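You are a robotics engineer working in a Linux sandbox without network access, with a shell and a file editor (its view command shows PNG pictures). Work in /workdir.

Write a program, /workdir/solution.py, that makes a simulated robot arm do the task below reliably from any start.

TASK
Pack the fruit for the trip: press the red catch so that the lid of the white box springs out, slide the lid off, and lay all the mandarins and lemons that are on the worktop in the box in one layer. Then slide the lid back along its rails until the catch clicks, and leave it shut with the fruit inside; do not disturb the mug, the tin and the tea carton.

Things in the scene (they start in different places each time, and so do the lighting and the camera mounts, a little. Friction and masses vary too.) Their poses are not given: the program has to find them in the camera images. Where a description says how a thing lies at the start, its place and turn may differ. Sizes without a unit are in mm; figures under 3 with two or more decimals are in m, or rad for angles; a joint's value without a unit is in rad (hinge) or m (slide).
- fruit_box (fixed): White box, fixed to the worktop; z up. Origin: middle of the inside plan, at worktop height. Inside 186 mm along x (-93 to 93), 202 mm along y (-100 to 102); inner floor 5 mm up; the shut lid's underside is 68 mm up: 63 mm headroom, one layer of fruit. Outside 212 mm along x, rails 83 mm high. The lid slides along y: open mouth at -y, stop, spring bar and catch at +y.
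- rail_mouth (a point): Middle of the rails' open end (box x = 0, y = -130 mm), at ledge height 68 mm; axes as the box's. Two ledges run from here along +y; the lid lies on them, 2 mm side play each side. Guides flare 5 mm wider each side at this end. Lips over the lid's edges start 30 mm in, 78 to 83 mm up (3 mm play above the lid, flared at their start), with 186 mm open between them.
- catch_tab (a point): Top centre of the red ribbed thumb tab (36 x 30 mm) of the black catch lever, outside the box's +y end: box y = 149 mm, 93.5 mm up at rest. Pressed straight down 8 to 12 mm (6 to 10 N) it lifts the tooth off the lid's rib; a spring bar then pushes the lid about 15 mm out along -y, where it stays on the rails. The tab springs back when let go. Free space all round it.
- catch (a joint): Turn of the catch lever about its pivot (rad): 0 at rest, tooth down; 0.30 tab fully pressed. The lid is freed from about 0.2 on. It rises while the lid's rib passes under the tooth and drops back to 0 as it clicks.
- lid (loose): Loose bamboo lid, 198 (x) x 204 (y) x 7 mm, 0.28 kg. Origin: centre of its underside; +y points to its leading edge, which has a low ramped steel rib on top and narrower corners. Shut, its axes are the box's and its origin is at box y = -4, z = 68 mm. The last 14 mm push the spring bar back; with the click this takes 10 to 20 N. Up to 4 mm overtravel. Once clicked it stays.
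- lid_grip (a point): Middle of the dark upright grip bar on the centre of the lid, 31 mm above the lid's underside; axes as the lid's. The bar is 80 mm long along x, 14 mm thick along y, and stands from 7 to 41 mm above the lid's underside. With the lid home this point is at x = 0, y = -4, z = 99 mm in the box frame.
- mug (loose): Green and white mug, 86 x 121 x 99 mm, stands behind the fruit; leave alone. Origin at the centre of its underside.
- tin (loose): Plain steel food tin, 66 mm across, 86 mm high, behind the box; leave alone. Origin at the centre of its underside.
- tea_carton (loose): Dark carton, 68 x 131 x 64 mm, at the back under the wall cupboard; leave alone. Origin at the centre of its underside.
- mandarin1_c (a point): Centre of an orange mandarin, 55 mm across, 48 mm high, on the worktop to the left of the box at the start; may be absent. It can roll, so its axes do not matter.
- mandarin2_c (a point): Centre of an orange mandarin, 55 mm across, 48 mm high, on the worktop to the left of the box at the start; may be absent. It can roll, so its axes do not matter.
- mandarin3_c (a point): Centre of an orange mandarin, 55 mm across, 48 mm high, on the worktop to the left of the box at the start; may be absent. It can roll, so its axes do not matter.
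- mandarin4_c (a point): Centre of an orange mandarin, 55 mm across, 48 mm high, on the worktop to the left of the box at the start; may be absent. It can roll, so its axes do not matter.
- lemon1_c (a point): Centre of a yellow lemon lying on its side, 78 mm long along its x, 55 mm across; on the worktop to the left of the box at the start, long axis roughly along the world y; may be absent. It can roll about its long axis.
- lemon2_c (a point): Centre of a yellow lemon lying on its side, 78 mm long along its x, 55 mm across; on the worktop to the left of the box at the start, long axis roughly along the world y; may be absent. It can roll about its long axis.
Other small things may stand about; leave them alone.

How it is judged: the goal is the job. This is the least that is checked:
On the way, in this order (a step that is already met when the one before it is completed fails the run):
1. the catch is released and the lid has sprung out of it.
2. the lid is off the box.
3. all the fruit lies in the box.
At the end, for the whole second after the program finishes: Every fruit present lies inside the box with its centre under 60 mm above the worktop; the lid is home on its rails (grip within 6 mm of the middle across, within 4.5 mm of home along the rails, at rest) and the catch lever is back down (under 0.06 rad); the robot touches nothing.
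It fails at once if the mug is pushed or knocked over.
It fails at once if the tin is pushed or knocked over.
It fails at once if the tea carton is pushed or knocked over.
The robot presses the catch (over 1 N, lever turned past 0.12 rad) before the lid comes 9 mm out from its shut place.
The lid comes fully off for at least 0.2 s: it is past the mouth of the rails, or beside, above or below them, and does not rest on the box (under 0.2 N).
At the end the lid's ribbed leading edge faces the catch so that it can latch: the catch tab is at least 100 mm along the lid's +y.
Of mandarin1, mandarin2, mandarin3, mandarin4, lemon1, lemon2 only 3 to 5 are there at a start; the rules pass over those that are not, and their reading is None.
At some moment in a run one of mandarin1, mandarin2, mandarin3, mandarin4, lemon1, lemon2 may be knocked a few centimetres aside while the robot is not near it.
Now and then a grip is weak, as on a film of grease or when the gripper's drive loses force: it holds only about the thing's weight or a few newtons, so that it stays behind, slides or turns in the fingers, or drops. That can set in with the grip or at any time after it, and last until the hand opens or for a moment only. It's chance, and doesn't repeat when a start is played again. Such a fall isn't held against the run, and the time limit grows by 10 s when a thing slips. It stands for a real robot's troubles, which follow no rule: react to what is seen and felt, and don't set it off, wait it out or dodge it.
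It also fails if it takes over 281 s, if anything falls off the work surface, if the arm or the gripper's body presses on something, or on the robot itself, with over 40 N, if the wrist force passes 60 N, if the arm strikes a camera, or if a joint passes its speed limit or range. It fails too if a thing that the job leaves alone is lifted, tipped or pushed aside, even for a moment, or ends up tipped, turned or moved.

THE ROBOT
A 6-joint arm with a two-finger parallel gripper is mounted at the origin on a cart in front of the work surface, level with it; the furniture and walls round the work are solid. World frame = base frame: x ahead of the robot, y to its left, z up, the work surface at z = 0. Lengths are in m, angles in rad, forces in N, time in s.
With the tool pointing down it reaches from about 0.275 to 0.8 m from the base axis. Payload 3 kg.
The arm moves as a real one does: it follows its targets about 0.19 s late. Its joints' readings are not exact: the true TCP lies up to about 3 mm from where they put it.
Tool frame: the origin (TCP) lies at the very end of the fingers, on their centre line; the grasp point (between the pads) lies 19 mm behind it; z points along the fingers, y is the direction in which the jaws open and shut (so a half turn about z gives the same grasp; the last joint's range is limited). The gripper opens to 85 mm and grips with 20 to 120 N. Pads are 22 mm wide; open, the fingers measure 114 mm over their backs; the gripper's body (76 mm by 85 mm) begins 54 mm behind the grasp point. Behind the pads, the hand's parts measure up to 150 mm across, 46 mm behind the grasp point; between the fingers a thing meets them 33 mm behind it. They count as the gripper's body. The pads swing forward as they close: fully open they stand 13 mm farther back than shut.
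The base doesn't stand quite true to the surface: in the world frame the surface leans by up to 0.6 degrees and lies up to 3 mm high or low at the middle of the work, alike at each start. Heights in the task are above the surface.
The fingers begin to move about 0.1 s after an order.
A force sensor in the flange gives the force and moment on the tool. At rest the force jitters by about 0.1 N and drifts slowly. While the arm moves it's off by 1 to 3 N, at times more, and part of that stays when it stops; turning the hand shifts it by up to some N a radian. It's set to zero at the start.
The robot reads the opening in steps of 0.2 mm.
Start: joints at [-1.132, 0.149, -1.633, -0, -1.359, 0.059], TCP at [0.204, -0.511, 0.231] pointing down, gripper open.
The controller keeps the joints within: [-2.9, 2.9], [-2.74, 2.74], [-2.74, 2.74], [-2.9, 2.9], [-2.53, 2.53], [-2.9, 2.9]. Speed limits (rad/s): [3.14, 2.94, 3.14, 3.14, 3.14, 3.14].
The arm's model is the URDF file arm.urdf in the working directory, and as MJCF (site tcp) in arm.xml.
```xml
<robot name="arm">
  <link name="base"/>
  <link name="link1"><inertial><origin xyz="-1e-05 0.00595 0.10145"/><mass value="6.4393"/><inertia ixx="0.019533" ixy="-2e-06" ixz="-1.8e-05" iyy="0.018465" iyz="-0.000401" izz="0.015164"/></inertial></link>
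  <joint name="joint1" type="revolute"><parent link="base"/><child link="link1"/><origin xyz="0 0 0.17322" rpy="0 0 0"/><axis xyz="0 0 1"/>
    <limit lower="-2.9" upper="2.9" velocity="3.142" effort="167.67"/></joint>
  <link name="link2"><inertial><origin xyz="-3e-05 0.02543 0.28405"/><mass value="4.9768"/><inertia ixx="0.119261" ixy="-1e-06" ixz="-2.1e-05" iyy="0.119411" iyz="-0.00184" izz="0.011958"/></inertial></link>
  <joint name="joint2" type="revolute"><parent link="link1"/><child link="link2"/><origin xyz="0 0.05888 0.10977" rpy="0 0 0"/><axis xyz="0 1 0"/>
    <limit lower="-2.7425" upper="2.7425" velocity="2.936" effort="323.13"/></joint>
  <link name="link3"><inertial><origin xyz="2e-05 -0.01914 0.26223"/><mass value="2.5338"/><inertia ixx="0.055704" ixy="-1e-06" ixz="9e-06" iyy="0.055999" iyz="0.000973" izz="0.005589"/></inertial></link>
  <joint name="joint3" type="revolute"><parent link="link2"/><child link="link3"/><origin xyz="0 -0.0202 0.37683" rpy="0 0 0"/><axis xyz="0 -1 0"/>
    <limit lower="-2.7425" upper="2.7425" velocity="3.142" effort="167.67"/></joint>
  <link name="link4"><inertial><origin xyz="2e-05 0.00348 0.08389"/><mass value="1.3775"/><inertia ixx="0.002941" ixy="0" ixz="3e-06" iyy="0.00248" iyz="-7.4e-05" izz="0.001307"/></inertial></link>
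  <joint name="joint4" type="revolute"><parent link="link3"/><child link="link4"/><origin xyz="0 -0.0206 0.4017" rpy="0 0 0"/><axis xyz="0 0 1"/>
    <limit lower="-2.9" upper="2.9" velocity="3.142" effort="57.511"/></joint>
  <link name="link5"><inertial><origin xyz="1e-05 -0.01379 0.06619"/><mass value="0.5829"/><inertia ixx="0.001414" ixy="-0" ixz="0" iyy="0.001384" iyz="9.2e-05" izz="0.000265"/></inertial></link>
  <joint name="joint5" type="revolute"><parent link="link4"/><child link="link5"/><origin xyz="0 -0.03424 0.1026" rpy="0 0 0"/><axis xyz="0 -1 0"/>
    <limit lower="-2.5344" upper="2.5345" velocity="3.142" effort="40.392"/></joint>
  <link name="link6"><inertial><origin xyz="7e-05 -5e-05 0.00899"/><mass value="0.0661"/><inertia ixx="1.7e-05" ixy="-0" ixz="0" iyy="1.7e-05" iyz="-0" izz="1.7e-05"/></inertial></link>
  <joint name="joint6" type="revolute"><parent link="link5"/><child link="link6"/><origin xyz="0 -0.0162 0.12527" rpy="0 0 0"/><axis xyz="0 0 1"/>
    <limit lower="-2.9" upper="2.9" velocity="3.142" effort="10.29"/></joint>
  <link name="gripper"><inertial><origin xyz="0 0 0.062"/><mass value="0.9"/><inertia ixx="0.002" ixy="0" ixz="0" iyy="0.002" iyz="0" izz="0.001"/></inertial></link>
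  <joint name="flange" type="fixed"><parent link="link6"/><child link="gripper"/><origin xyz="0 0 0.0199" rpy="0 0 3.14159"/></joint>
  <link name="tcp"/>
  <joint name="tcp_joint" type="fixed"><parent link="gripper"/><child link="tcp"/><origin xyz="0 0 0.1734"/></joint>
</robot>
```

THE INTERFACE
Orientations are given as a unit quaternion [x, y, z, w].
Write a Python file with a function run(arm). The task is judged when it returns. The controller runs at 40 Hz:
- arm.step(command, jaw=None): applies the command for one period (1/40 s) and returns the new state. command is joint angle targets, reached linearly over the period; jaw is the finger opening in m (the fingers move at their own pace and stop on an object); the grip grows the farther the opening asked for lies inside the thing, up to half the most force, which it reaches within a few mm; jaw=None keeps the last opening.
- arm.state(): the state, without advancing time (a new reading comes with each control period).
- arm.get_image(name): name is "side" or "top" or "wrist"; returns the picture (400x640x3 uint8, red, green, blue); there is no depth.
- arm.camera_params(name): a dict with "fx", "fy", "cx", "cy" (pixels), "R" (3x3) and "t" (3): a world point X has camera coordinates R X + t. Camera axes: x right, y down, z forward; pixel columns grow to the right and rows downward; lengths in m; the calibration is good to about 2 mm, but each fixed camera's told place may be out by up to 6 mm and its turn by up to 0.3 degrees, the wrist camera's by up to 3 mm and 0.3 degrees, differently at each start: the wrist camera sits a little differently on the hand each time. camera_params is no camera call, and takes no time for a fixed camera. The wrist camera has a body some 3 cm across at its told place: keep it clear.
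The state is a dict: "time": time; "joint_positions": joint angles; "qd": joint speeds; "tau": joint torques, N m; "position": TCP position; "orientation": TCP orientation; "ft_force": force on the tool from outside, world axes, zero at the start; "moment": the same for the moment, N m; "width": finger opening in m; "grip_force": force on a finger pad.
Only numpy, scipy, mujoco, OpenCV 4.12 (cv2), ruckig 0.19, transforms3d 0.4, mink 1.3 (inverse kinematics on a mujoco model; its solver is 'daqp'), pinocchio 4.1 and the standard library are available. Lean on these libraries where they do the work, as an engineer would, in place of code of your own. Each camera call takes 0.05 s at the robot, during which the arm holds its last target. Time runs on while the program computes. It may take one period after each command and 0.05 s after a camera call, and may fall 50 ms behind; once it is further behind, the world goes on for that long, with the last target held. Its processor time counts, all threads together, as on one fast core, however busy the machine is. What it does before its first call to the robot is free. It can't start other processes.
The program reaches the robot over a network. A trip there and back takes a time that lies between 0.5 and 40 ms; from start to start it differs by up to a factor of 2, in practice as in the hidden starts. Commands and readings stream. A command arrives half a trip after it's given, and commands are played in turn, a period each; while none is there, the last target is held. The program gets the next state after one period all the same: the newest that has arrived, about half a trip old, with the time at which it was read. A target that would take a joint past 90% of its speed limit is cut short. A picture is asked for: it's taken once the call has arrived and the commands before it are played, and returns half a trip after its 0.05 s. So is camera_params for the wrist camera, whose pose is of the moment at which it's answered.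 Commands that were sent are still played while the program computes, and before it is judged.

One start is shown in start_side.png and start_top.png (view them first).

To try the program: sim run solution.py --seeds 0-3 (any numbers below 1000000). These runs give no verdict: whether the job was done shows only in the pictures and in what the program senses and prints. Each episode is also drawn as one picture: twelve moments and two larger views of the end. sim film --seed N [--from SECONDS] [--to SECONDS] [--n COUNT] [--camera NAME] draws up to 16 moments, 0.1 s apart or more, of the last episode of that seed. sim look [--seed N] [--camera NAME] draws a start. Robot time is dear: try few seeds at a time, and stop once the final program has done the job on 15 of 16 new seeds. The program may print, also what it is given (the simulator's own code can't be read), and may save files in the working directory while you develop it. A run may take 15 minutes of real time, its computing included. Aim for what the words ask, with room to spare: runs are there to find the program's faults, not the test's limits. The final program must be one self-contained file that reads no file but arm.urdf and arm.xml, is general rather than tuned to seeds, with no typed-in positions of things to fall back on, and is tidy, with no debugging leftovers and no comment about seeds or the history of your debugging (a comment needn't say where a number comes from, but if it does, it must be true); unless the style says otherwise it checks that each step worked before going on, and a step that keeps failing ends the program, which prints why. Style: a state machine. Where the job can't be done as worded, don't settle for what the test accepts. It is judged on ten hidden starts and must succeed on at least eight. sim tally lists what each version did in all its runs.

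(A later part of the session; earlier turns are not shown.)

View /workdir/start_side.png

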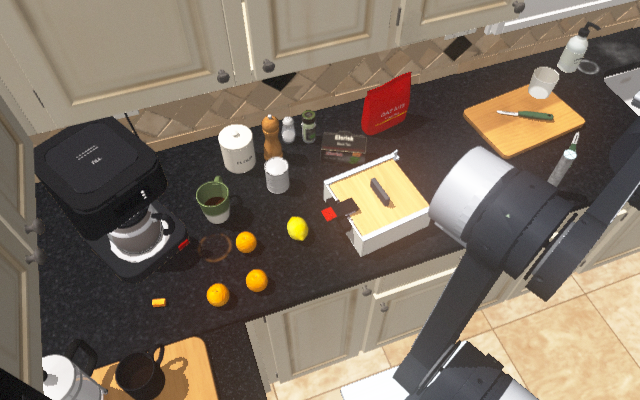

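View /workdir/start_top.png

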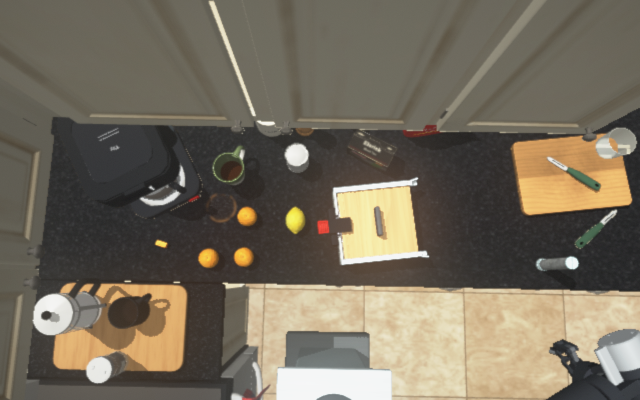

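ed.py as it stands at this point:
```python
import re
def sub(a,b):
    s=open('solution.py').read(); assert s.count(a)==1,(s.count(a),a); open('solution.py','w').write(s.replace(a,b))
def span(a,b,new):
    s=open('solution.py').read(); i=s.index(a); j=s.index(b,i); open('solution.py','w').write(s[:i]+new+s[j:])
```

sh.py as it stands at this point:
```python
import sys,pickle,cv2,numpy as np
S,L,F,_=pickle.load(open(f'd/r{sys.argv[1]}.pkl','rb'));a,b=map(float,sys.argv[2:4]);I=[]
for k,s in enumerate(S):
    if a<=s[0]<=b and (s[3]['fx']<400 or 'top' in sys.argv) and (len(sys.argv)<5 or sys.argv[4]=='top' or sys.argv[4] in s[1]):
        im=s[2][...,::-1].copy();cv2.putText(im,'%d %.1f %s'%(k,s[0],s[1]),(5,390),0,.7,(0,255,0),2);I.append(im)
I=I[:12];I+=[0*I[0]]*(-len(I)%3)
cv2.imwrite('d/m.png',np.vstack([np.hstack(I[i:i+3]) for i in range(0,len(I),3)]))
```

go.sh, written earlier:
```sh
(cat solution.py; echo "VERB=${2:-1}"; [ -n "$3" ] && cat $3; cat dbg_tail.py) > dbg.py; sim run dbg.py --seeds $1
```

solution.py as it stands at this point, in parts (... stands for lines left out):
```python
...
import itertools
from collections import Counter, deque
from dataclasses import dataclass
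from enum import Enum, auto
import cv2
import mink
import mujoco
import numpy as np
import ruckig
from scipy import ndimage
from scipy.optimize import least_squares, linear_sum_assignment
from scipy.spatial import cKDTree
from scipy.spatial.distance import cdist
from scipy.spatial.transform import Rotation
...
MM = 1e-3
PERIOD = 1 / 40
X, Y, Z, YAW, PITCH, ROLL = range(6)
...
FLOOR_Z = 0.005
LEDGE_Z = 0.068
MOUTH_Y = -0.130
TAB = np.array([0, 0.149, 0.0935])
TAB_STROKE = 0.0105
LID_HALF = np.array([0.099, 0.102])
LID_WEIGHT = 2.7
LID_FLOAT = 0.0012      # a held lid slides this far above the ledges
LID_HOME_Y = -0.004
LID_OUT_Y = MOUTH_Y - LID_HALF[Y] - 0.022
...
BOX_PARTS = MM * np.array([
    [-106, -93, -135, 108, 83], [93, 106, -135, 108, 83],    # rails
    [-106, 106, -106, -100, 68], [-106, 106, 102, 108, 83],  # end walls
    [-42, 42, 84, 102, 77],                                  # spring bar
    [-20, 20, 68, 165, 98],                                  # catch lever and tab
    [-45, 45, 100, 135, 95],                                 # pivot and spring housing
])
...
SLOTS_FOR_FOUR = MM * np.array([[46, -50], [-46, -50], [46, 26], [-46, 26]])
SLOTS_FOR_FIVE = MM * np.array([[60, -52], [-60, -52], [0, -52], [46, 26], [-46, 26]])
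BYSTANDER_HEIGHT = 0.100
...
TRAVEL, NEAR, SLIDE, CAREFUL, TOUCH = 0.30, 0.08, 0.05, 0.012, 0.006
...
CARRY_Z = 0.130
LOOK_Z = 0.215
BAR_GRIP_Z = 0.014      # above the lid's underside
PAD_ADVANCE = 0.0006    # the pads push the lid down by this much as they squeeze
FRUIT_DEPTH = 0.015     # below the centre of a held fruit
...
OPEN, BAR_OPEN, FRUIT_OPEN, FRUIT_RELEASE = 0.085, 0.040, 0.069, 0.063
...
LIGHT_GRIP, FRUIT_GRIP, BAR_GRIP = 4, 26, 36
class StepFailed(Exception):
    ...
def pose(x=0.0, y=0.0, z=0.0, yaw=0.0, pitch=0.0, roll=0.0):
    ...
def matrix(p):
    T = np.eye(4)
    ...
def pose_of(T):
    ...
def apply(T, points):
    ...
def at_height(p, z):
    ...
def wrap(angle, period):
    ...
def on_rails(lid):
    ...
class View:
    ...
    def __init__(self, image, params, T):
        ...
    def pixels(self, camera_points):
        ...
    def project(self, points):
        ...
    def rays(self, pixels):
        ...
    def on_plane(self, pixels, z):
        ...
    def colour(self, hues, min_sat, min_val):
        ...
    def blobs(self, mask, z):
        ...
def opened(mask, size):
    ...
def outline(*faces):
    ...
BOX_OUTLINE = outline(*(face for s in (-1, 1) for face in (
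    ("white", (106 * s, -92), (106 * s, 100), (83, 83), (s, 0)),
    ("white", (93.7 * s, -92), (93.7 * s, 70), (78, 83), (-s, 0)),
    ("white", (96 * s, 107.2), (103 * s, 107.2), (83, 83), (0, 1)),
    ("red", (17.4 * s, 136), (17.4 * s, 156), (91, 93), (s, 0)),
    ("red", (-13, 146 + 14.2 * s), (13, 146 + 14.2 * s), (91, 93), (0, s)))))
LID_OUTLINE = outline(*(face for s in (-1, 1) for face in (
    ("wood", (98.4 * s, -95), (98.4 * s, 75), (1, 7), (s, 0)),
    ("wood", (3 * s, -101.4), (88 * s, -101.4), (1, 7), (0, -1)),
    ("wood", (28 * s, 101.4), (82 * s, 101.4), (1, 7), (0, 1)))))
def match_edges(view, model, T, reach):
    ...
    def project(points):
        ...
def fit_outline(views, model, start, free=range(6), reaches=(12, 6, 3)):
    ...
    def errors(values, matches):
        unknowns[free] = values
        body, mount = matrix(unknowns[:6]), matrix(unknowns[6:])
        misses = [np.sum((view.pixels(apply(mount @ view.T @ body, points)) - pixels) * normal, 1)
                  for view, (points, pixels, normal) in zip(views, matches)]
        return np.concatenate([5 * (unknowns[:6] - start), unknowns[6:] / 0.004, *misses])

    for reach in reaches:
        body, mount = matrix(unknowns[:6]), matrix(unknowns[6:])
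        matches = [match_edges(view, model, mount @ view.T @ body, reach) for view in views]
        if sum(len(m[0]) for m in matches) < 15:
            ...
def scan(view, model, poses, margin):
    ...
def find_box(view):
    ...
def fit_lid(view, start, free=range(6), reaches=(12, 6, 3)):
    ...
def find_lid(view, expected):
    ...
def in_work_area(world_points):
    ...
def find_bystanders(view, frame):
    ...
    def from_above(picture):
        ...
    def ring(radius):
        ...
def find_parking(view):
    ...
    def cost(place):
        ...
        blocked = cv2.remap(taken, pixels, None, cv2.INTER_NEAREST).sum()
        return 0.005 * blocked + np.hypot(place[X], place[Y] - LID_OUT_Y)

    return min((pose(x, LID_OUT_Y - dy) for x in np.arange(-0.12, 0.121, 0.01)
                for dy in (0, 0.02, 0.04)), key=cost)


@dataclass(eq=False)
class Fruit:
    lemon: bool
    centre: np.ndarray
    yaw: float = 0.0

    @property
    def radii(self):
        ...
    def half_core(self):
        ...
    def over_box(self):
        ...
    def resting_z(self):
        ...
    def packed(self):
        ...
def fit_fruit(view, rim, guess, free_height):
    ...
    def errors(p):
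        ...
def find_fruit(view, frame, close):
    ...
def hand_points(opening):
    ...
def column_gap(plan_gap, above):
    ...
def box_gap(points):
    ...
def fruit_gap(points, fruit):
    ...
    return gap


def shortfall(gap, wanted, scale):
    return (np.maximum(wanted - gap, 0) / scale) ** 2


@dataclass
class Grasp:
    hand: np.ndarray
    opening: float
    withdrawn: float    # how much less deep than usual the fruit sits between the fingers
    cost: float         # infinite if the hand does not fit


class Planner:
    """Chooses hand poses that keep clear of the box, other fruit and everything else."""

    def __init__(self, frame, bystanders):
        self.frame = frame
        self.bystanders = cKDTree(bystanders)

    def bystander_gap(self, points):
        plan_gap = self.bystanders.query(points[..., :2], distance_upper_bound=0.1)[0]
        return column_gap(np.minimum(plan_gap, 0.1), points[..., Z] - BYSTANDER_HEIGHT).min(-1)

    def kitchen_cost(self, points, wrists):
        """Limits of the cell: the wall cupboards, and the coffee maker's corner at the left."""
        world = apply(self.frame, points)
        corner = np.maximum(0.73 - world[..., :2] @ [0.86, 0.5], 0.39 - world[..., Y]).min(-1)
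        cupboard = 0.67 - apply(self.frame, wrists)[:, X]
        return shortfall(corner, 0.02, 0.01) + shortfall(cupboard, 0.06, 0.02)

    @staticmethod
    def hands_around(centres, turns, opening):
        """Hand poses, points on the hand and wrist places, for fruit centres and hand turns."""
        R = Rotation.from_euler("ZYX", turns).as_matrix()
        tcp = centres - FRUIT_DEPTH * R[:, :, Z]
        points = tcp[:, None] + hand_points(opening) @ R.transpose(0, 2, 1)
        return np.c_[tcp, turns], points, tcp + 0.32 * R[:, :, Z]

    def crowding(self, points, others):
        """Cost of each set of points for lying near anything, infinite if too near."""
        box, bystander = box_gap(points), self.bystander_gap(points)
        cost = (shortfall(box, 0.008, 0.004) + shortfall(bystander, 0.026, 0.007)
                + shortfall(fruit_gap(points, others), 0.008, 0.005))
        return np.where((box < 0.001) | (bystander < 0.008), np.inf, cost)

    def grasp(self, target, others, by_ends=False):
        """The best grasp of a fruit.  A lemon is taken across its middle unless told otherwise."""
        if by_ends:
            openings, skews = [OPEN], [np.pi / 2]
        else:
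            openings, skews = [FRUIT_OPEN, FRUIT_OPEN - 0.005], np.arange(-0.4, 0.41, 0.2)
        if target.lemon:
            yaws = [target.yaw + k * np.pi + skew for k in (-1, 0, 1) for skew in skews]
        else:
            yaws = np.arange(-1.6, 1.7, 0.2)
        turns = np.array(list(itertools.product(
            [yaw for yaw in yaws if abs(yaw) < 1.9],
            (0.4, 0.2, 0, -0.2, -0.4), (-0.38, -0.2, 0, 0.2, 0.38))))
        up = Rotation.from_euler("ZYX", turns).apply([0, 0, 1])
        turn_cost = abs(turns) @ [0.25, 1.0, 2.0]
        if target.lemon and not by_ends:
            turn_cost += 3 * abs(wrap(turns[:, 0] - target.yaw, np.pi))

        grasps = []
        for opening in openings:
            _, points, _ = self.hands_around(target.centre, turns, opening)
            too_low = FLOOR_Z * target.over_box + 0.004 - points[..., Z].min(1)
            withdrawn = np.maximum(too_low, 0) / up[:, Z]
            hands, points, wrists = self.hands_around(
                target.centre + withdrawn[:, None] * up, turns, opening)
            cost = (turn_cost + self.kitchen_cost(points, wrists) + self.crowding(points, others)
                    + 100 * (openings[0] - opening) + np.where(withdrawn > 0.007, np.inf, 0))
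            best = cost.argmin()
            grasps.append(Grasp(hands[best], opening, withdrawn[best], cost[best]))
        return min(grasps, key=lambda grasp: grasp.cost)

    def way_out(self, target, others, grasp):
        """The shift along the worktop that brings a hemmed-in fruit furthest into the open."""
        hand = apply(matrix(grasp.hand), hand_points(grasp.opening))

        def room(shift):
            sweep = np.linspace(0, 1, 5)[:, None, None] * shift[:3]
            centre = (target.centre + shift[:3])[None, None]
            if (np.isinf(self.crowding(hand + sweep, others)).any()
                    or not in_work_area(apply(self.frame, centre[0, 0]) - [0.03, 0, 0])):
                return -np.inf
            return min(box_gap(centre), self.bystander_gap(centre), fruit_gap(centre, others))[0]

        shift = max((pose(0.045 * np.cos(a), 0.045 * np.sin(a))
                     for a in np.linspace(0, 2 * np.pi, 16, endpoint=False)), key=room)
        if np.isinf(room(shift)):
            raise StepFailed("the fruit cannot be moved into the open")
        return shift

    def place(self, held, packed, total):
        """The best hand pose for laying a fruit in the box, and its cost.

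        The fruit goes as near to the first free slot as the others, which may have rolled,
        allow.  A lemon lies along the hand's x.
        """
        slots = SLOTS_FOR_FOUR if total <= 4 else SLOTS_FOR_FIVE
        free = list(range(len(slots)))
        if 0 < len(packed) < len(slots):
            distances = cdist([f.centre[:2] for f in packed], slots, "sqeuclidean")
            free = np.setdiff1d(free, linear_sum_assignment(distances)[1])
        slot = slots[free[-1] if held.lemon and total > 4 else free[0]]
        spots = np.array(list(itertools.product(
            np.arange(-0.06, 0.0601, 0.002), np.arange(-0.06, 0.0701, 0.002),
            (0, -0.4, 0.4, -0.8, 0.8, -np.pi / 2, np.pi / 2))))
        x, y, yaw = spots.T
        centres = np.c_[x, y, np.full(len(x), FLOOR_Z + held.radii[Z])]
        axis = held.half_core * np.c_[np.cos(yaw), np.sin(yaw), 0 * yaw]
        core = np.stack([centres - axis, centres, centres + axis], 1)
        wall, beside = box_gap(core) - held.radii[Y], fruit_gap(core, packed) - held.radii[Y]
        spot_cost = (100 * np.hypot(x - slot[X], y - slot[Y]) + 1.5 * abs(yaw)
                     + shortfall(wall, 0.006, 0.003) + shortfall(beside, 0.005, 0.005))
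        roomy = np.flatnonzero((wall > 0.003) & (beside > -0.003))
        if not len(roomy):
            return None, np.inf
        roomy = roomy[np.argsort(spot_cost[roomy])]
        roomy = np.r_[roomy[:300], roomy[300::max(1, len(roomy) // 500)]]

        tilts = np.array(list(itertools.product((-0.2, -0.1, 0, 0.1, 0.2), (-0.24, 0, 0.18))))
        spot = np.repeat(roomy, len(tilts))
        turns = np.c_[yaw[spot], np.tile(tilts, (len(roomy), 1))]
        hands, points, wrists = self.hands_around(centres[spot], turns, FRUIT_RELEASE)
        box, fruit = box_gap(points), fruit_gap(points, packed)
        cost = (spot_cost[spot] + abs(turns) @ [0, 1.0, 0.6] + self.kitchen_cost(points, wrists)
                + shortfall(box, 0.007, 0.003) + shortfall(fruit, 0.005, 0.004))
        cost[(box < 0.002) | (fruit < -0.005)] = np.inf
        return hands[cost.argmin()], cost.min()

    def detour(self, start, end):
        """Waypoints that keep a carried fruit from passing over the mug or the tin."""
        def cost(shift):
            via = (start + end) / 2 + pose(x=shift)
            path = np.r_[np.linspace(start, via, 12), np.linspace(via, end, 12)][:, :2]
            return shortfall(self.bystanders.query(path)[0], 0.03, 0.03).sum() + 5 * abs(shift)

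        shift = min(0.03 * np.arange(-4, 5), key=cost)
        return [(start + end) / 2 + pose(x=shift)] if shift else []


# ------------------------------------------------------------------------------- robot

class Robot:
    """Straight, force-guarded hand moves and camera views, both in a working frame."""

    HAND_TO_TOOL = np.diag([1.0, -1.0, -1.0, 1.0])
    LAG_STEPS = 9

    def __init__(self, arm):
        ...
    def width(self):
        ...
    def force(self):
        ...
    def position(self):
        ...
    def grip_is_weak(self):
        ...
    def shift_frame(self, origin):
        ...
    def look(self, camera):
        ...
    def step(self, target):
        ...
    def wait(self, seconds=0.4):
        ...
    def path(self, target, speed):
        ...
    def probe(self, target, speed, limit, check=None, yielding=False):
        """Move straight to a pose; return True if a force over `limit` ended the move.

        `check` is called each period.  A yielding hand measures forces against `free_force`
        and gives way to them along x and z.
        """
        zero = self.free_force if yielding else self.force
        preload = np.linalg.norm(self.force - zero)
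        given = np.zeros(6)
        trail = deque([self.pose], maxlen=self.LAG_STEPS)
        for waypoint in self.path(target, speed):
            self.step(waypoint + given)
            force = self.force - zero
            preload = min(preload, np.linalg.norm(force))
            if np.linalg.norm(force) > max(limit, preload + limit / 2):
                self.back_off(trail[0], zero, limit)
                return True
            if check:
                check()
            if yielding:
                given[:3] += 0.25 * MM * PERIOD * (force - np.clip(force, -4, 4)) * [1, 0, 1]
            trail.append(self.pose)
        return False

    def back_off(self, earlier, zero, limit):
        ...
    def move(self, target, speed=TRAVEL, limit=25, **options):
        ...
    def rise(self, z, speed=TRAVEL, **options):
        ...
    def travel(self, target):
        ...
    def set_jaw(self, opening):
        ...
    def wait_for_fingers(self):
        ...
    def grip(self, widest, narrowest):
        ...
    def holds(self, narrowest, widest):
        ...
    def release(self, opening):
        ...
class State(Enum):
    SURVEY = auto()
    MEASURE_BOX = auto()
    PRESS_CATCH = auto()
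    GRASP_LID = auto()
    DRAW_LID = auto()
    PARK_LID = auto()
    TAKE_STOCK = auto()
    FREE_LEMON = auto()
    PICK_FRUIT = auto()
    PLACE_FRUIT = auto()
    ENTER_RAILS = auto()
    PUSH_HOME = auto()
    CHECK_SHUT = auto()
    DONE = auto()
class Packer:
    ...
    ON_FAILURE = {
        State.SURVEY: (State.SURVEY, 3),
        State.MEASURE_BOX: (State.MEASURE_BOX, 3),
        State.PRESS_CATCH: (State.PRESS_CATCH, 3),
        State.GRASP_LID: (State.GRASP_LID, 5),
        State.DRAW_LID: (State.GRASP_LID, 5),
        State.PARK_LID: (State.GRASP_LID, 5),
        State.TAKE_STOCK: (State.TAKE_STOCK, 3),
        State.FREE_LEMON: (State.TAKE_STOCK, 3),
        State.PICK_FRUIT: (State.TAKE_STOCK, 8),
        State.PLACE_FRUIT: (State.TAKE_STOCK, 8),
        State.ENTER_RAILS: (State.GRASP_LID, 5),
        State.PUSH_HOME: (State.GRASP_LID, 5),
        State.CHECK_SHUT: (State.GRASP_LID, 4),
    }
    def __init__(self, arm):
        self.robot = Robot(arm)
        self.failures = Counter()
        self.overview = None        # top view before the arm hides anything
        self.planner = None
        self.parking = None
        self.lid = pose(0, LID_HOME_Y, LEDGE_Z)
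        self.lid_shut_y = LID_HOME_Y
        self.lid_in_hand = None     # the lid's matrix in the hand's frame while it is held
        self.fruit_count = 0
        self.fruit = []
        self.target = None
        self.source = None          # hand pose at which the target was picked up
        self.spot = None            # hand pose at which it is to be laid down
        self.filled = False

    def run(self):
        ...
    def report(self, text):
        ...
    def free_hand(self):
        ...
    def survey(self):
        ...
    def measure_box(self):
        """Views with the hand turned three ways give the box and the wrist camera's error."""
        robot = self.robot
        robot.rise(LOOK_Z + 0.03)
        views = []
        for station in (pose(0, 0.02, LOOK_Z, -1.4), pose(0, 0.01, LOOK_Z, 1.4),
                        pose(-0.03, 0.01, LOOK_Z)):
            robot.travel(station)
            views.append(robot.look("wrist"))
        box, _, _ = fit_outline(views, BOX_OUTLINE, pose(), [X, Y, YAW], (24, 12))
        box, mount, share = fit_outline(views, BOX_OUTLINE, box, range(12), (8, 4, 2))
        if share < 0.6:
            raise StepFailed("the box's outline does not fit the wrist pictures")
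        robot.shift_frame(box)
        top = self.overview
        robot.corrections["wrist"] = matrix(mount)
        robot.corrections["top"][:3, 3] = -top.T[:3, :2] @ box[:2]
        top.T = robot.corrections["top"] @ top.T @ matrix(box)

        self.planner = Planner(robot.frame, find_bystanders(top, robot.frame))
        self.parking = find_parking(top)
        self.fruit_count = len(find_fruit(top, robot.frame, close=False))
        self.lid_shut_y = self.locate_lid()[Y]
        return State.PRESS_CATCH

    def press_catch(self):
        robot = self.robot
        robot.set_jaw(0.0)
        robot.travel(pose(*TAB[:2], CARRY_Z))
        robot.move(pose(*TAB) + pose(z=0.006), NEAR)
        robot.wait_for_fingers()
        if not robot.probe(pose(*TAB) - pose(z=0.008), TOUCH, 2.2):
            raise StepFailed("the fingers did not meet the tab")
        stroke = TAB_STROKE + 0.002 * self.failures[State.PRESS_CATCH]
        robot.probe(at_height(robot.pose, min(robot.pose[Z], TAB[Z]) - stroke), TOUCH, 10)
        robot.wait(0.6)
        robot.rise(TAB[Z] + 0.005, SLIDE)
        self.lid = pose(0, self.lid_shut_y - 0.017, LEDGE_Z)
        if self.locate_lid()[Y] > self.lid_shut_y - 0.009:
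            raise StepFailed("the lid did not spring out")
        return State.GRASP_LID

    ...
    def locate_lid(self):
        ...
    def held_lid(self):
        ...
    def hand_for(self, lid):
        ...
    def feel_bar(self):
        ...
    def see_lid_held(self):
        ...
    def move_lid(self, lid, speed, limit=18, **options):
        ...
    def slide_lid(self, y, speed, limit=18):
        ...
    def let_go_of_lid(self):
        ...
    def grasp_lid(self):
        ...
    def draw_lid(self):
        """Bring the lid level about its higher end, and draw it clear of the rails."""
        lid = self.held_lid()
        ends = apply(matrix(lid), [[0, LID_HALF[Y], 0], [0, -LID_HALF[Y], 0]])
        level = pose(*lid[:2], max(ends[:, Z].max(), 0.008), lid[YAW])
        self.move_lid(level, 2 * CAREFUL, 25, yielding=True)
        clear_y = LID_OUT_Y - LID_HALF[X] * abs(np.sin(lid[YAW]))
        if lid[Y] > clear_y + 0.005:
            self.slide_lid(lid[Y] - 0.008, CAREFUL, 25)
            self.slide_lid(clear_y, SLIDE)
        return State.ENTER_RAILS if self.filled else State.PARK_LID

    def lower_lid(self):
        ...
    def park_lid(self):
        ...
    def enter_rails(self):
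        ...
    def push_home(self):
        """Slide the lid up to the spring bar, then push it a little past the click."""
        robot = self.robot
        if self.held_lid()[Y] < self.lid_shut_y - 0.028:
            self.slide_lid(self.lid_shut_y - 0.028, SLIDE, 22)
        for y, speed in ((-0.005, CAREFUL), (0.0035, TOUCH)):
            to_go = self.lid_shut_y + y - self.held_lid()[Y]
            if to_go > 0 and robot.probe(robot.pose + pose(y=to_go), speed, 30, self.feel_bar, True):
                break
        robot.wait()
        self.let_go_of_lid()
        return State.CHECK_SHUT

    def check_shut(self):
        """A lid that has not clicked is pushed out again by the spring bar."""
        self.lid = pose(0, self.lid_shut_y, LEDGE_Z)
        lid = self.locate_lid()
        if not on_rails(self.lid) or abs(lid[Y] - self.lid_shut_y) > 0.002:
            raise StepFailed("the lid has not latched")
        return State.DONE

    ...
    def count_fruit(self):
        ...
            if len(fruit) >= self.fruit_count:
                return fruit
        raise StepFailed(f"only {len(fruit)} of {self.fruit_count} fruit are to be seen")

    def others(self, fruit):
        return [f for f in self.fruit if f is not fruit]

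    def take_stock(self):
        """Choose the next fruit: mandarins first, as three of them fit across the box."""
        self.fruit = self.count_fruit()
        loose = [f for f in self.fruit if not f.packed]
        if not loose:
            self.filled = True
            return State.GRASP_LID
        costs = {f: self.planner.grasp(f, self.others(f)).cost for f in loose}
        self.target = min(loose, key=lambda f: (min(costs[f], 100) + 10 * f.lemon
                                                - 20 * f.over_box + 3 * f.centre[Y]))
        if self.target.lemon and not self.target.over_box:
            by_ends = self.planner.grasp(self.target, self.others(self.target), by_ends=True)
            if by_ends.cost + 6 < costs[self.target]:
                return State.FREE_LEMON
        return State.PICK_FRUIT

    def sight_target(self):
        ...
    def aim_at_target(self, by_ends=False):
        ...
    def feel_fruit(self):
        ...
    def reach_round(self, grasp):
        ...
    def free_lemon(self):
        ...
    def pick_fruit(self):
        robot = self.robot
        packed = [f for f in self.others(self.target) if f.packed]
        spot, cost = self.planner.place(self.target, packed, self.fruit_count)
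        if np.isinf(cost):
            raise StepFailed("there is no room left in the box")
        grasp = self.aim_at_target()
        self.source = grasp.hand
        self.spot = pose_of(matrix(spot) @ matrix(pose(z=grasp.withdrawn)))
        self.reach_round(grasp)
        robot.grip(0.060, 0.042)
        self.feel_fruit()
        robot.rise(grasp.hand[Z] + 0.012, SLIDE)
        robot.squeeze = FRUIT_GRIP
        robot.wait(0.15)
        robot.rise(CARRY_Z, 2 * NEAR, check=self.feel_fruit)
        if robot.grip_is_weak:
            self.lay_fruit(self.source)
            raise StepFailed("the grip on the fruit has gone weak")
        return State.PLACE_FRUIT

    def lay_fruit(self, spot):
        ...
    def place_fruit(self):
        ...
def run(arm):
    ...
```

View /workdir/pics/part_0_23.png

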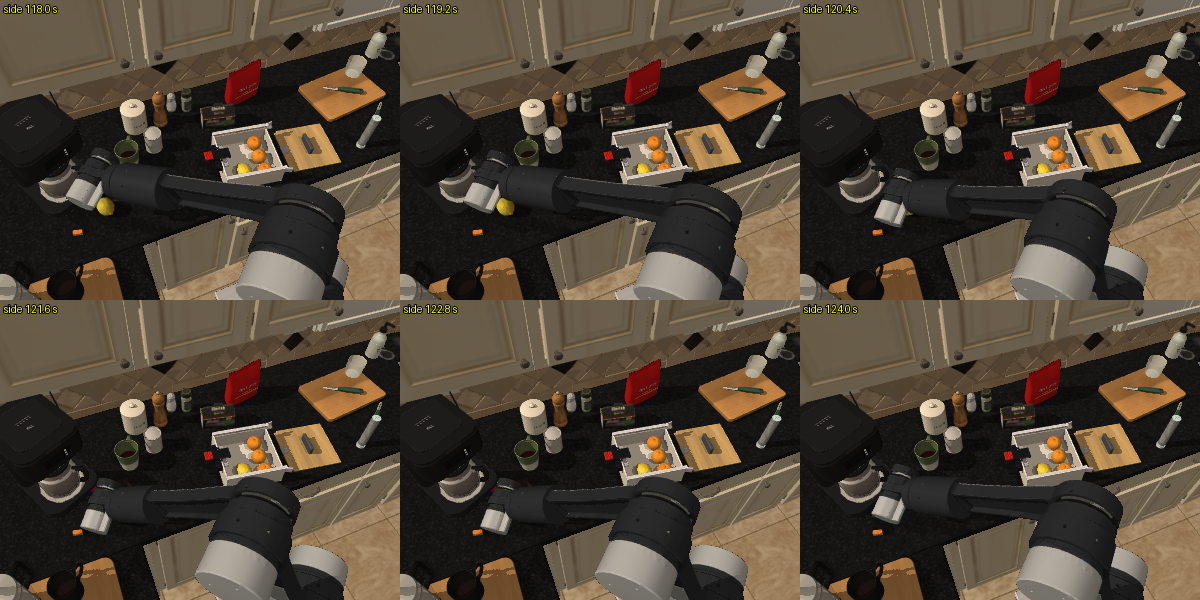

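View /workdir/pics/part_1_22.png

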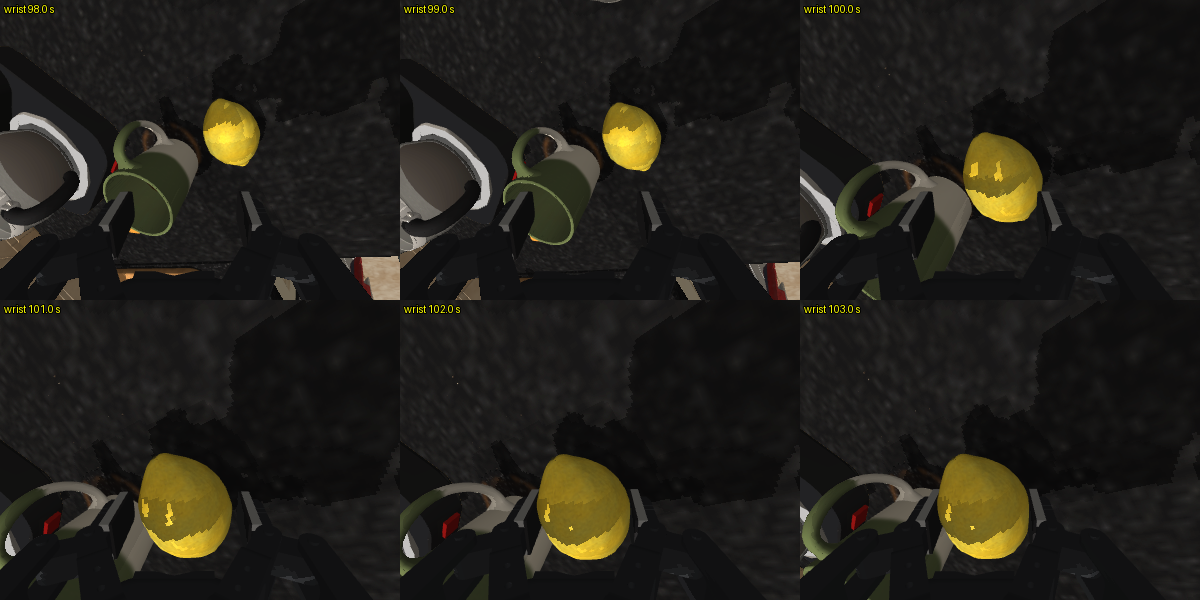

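```bash
cd /workdir; python3 - <<'E'
from ed import *
sub('''                given[:3] += 0.25 * MM * PERIOD * (force - np.clip(force, -4, 4)) * [1, 0, 1]
''','''                given[:3] += 0.2 * MM * PERIOD * (force - np.clip(force, -4, 4))
                given[:3] = np.clip(given[:3], -self.MOST_GIVEN, self.MOST_GIVEN)
''')
sub('    LAG_STEPS = 9\n','    LAG_STEPS = 9\n    MOST_GIVEN = MM * np.array([2.0, 0.0, 0.8])\n')
sub('self.slide_lid(lid[Y] - 0.008, CAREFUL, 25)','self.move_lid(self.held_lid() - pose(y=0.008), CAREFUL, 22)')
sub('(0.0035, TOUCH)','(0.007, TOUCH)')
sub('''            if to_go > 0 and robot.probe(robot.pose + pose(y=to_go), speed, 30, self.feel_bar, True):''','''            if to_go > 0 and robot.probe(robot.pose + pose(y=to_go), speed, push,
                                         self.feel_bar, yielding=True):''')
sub('''        for y, speed in ((-0.005, CAREFUL)''','''        push = 30 if self.failures[State.CHECK_SHUT] else 22
        for y, speed in ((-0.005, CAREFUL)''')
sub('matches) < 15','matches) < 8')
sub('''        self.lid_shut_y = self.locate_lid()[Y]
''','''        self.lid_shut_y = self.locate_lid()[Y]
        self.tab_rest_z = self.tab_height()
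''')
sub('''        self.lid_shut_y = LID_HOME_Y
''','''        self.lid_shut_y = None      # the lid and the tab as seen before the box is opened
        self.tab_rest_z = None
''')
sub('''    def press_catch(self):''','''    def tab_height(self):
        edges = BOX_OUTLINE[BOX_OUTLINE["channel"] == "red"]
        tab, _, share = fit_outline([self.robot.look("wrist")], edges, pose(), [Z], (8, 3))
        if share < 0.4:
            raise StepFailed("the tab is not in the wrist picture")
        return TAB[Z] + tab[Z]

    def press_catch(self):''')
sub('''            raise StepFailed("the lid has not latched")
''','''            raise StepFailed("the lid is not home")
        if self.tab_height() < self.tab_rest_z - 0.002:
            raise StepFailed("the catch has not dropped")
''')
sub('"""A lid that has not clicked is pushed out again by the spring bar."""','"""With the hand off, the lid and the tab must be where they were at the start."""')
# planner
span('    def kitchen_cost','    @staticmethod','''    def cell_cost(self, hands, points, wrists):
        """Fixed limits: the wall cupboards, the coffee maker's corner, the last joint's range."""
        world, wrists = apply(self.frame, points), apply(self.frame, wrists)
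        corner = np.maximum(0.73 - world[..., :2] @ [0.86, 0.5], 0.39 - world[..., Y]).min(-1)
        cost = shortfall(corner, 0.02, 0.01) + shortfall(0.67 - wrists[:, X], 0.06, 0.02)
        twist = np.arctan2(wrists[:, Y], wrists[:, X]) - hands[:, YAW] - pose_of(self.frame)[YAW]
        return np.where(abs(twist) > 2.5, np.inf, cost)

''')
sub('''(turn_cost + self.kitchen_cost(points, wrists) + self.crowding(points, others)
                    + 100 * (openings[0] - opening) + np.where(withdrawn > 0.007, np.inf, 0))''','''(turn_cost + self.cell_cost(hands, points, wrists)
                    + self.crowding(points, others) + 100 * (openings[0] - opening))
            cost[withdrawn > 0.007] = np.inf''')
sub('[0.25, 1.0, 2.0]','[0.25, 2.0 if target.lemon else 1.0, 2.0]')
span('    def place(self','    def detour','''    def place(self, held, packed, slots, skew=0.0, pitch=0.0):
        """The best hand pose for laying a fruit in the box, and its cost.

        The fruit goes as near to the next free slot as the others, which may have rolled,
        allow.  A lemon was taken `skew` off the hand's x, with the hand at `pitch`.
        """
        free = np.delete(slots, nearest_slots(packed, slots)[1][:len(slots) - 1], 0)
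        first = free[-1] if held.lemon and len(slots) == 5 else free[0]
        wanted = free[np.all(abs(free) == abs(first), 1)]       # it and its mirror image
        x, y, yaw = (a.ravel() for a in np.meshgrid(
            np.arange(-0.06, 0.0601, 0.002), np.arange(-0.06, 0.0701, 0.002),
            (0, -0.4, 0.4, -0.8, 0.8, -np.pi / 2, np.pi / 2)))
        centres = np.c_[x, y, np.full(len(x), FLOOR_Z + held.radii[Z])]
        axis = held.half_core * np.c_[np.cos(yaw + skew), np.sin(yaw + skew), 0 * yaw]
        core = np.stack([centres - axis, centres, centres + axis], 1)
        wall, beside = box_gap(core) - held.radii[Y], fruit_gap(core, packed) - held.radii[Y]
        spot_cost = (100 * cdist(centres[:, :2], wanted).min(1) + 1.5 * abs(yaw)
                     + shortfall(wall, 0.006, 0.003) + shortfall(beside, 0.005, 0.005))
        roomy = np.flatnonzero((wall > 0.003) & (beside > -0.003))
        if not len(roomy):
            return None, np.inf
        roomy = roomy[np.argsort(spot_cost[roomy])]
        roomy = np.r_[roomy[:500], roomy[500::max(1, len(roomy) // 400)]]

        pitches = {-0.2, -0.1, 0, 0.1, 0.2, round(pitch, 1)}
        tilts = np.array(list(itertools.product(pitches, (-0.24, 0, 0.18))))
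        spot = np.repeat(roomy, len(tilts))
        turns = np.c_[yaw[spot], np.tile(tilts, (len(roomy), 1))]
        hands, points, wrists = self.hands_around(centres[spot], turns, FRUIT_RELEASE)
        box, fruit = box_gap(points), fruit_gap(points, packed)
        cost = (spot_cost[spot] + self.cell_cost(hands, points, wrists)
                + abs(turns - [0, pitch, 0]) @ [0, 5.0 if held.lemon else 1.0, 0.6]
                + shortfall(box, 0.007, 0.003) + shortfall(fruit, 0.005, 0.004))
        cost[(box < 0.002) | (fruit < -0.005)] = np.inf
        return hands[cost.argmin()], cost.min()

    def all_fit(self, loose, packed, slots):
        """Whether the loose fruit can still be laid in one by one."""
        packed = list(packed)
        for fruit in sorted(loose, key=lambda f: f.lemon):
            hand, cost = self.place(fruit, packed, slots)
            if cost > 12:
                return False
            packed.append(Fruit(fruit.lemon, apply(matrix(hand), [0, 0, FRUIT_DEPTH]), hand[YAW]))
        return True

''')
sub('''@dataclass
class Grasp''','''def nearest_slots(packed, slots):
    """Indices that pair packed fruit with slots, one each, as closely as can be."""
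    places = np.reshape([f.centre[:2] for f in packed], (-1, 2))
    return linear_sum_assignment(cdist(places, slots))


@dataclass
class Grasp''')
span('''        packed = [f for f in self.others(self.target) if f.packed]
        spot, cost''','        self.source = grasp.hand','''        grasp = self.aim_at_target()
        packed = [f for f in self.others(self.target) if f.packed]
        skew = wrap(self.target.yaw - grasp.hand[YAW], np.pi)
        pitch = grasp.hand[PITCH] if self.target.lemon else 0.0
        spot, cost = self.planner.place(self.target, packed, self.slots(), skew, pitch)
        if np.isinf(cost):
            raise StepFailed("there is no room left in the box")
''')
sub('''    def take_stock(self):''','''    def slots(self):
        return SLOTS_FOR_FOUR if len(self.fruit) <= 4 else SLOTS_FOR_FIVE

    def fruit_in_the_way(self, loose):
        """A packed fruit that has strayed so far from its slot that the rest will not fit."""
        packed, slots = [f for f in self.fruit if f.packed], self.slots()
        strayed = {packed[i]: np.linalg.norm(packed[i].centre[:2] - slots[k])
                   for i, k in zip(*nearest_slots(packed, slots))}
        strays = [f for f in strayed if strayed[f] > 0.015
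                  and self.planner.grasp(f, self.others(f)).cost < 20]
        if strays and not self.planner.all_fit(loose, packed, slots):
            return max(strays, key=strayed.get)
        return None

    def take_stock(self):''')
sub('''        costs = {f: self''','''        self.target = self.fruit_in_the_way(loose)
        if self.target and not any(f.over_box for f in loose):
            return State.PICK_FRUIT
        costs = {f: self''')
E
cat > inj1.py <<'E'
def inject(P):
    r=P.robot; o=r.arm; st={'n':0,'done':set(),'until':-1}
    class A:
        def __getattr__(s,k): return getattr(o,k)
        def step(s,q,jaw):
            t=r.state['time'];lid=P.lid_in_hand is not None;y=r.pose[1];npk=sum(f.packed for f in P.fruit)
            C={'lid_draw':lid and not P.filled and y<-0.215,
               'fruit_box':not lid and r.squeeze>20 and y<0.02 and npk==1,
               'fruit_way':not lid and r.squeeze>20 and r.pose[2]>.125 and npk==3,
               'lid_enter':lid and P.filled and y>-0.185 and r.pose[2]>.07}
            for k,c in C.items():
                if c and k not in st['done']: st['done'].add(k);st['until']=t+.6;st['w']=r.width+.008;print('INJECT',k,t)
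            return o.step(q,st['w'] if t<st['until'] else jaw)
    r.arm=A()
E
time bash go.sh 26 1 inj1.py
```

```text
seed 26: ran (146.93 s, 4.15 s of it while the program computed)
  peaks (forces smoothed over 0.04 s; joint_speed as a share of its limit): {'wrist_N': 17.36, 'joint_speed': 0.41}
  printed:
      0.0 SURVEY      F[0. 0. 0.] [ 0. -4. 68.  0.  0.  0.] g0
      0.0 MEASURE_BOX F[2.  1.7 1.4] [ 535.9 -138.4    2.8    4.2    0.3    0.3][-1.   0.9  0.3  0.1  0.  -0.2] n=5 shut -4.5
      9.5 PRESS_CATCH F[4.1 5.2 4.1] [  0.  -22.6  68.    0.1   0.    0. ] g0
     19.1 GRASP_LID   F[1.6 3.7 5.3] [  0.  -22.6  69.2  -0.    0.   -0. ] g19
    INJECT lid_draw 28.4
     23.8 DRAW_LID    F[ 2.7  7.5 10.9] [   0.  -223.1   70.    -0.     0.    -0. ] g0
    [ 28.6 s] DRAW_LID failed: the fingers do not hold the lid's bar
     30.2 GRASP_LID   F[1.6 1.3 1.7] [   1.3 -210.4   37.5    0.1    0.    21.5] g23
     35.6 DRAW_LID    F[ 3.4  9.  19. ] [   1.3 -254.2   75.4    0.1    0.    -0. ] g54
     40.1 PARK_LID    F[ 2.   1.  11.9] [   0.2 -253.4    0.    -0.1    0.     0. ] g0
     48.4 TAKE_STOCK  F[1.1 1.3 1.3] L(66 429 27 y-18) L(33 546 27 y-5) M(-61 301 24) M(-45 506 24) M(41 306 24)
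     50.3 PICK_FRUIT  F[ 2.7  2.  14.3] [-60.1 300.9 130.   -0.    0.   -0. ] w52.1 g38
     59.3 PLACE_FRUIT F[1.  2.1 7.8] [ 60.9 -49.6  14.7  -0.  -11.5 -13.8] zmin 16.6
     66.4 TAKE_STOCK  F[1.3 1.8 1.9] M(64 -51 29) L(66 429 27 y-17) L(33 546 27 y-5) M(-106 473 24) M(41 306 24)
     68.4 PICK_FRUIT  F[ 3.5  2.1 13.2] [ 41.8 305.3 130.   -0.    0.   -0. ] w49.2 g20
    INJECT fruit_box 79.2333
     78.0 PLACE_FRUIT F[1.4 1.  1.6] [-60.9 -49.6  14.7   0.   11.5 -13.8] zmin 130.0
    [ 79.5 s] PLACE_FRUIT failed: the fingers do not hold the fruit
     80.3 TAKE_STOCK  F[1.3 1.1 2.5] M(65 -50 29) M(4 -63 29) L(66 429 27 y-18) L(33 546 27 y-4) M(-106 473 24)
     81.5 PICK_FRUIT  F[ 3.3  2.8 14.6] [-105.1  471.5  130.    -0.     0.     0. ] w49.0 g39
     91.5 PLACE_FRUIT F[2.2 1.9 8.5] [-60.9 -49.6  14.7   0.   11.5 -13.8] zmin 17.7
     98.9 TAKE_STOCK  F[1.6 1.  1.4] M(65 -50 29) M(4 -63 29) M(-65 -48 29) L(66 429 27 y-20) L(33 546 27 y-4)
    INJECT fruit_way 110.2583
    101.0 PICK_FRUIT  F[ 2.   3.8 12.9] [ 67.4 428.5 130.  -22.2   0.    0. ] w60.5 g0
    110.5 PLACE_FRUIT F[0.6 0.4 0.1] [-46.   26.   17.5  22.9   0.    0. ] zmin 130.0
    [110.5 s] PLACE_FRUIT failed: the fingers do not hold the fruit
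    111.3 TAKE_STOCK  F[1.3 2.4 1.9] M(65 -50 29) M(4 -63 29) M(-65 -48 29) L(33 546 27 y-4) L(67 429 27 y-22)
    [122.7 s] TAKE_STOCK failed: only 4 of 5 fruit are to be seen
    123.2 TAKE_STOCK  F[2.8 2.1 1.3] M(65 -50 29) M(4 -63 29) M(-65 -48 29) L(33 546 27 y-4) L(67 429 27 y-22)
    [133.9 s] TAKE_STOCK failed: only 4 of 5 fruit are to be seen
    134.4 TAKE_STOCK  F[1.4 2.2 1.6] M(65 -50 29) M(4 -63 29) M(-65 -48 29) L(33 546 27 y-4) L(67 429 27 y-22)
    [145.1 s] TAKE_STOCK failed: only 4 of 5 fruit are to be seen
    [145.6 s] giving up: TAKE_STOCK failed 3 times
    tag 3375
seed 26 drawn, picture: /workdir/pics/film_10_26.png
1 run

real	4m40.299s
user	0m0.074s
sys	0m0.012s
```

```bash
cd /workdir; python3 sh.py 3375 111 123 top
```

View /workdir/d/m.png

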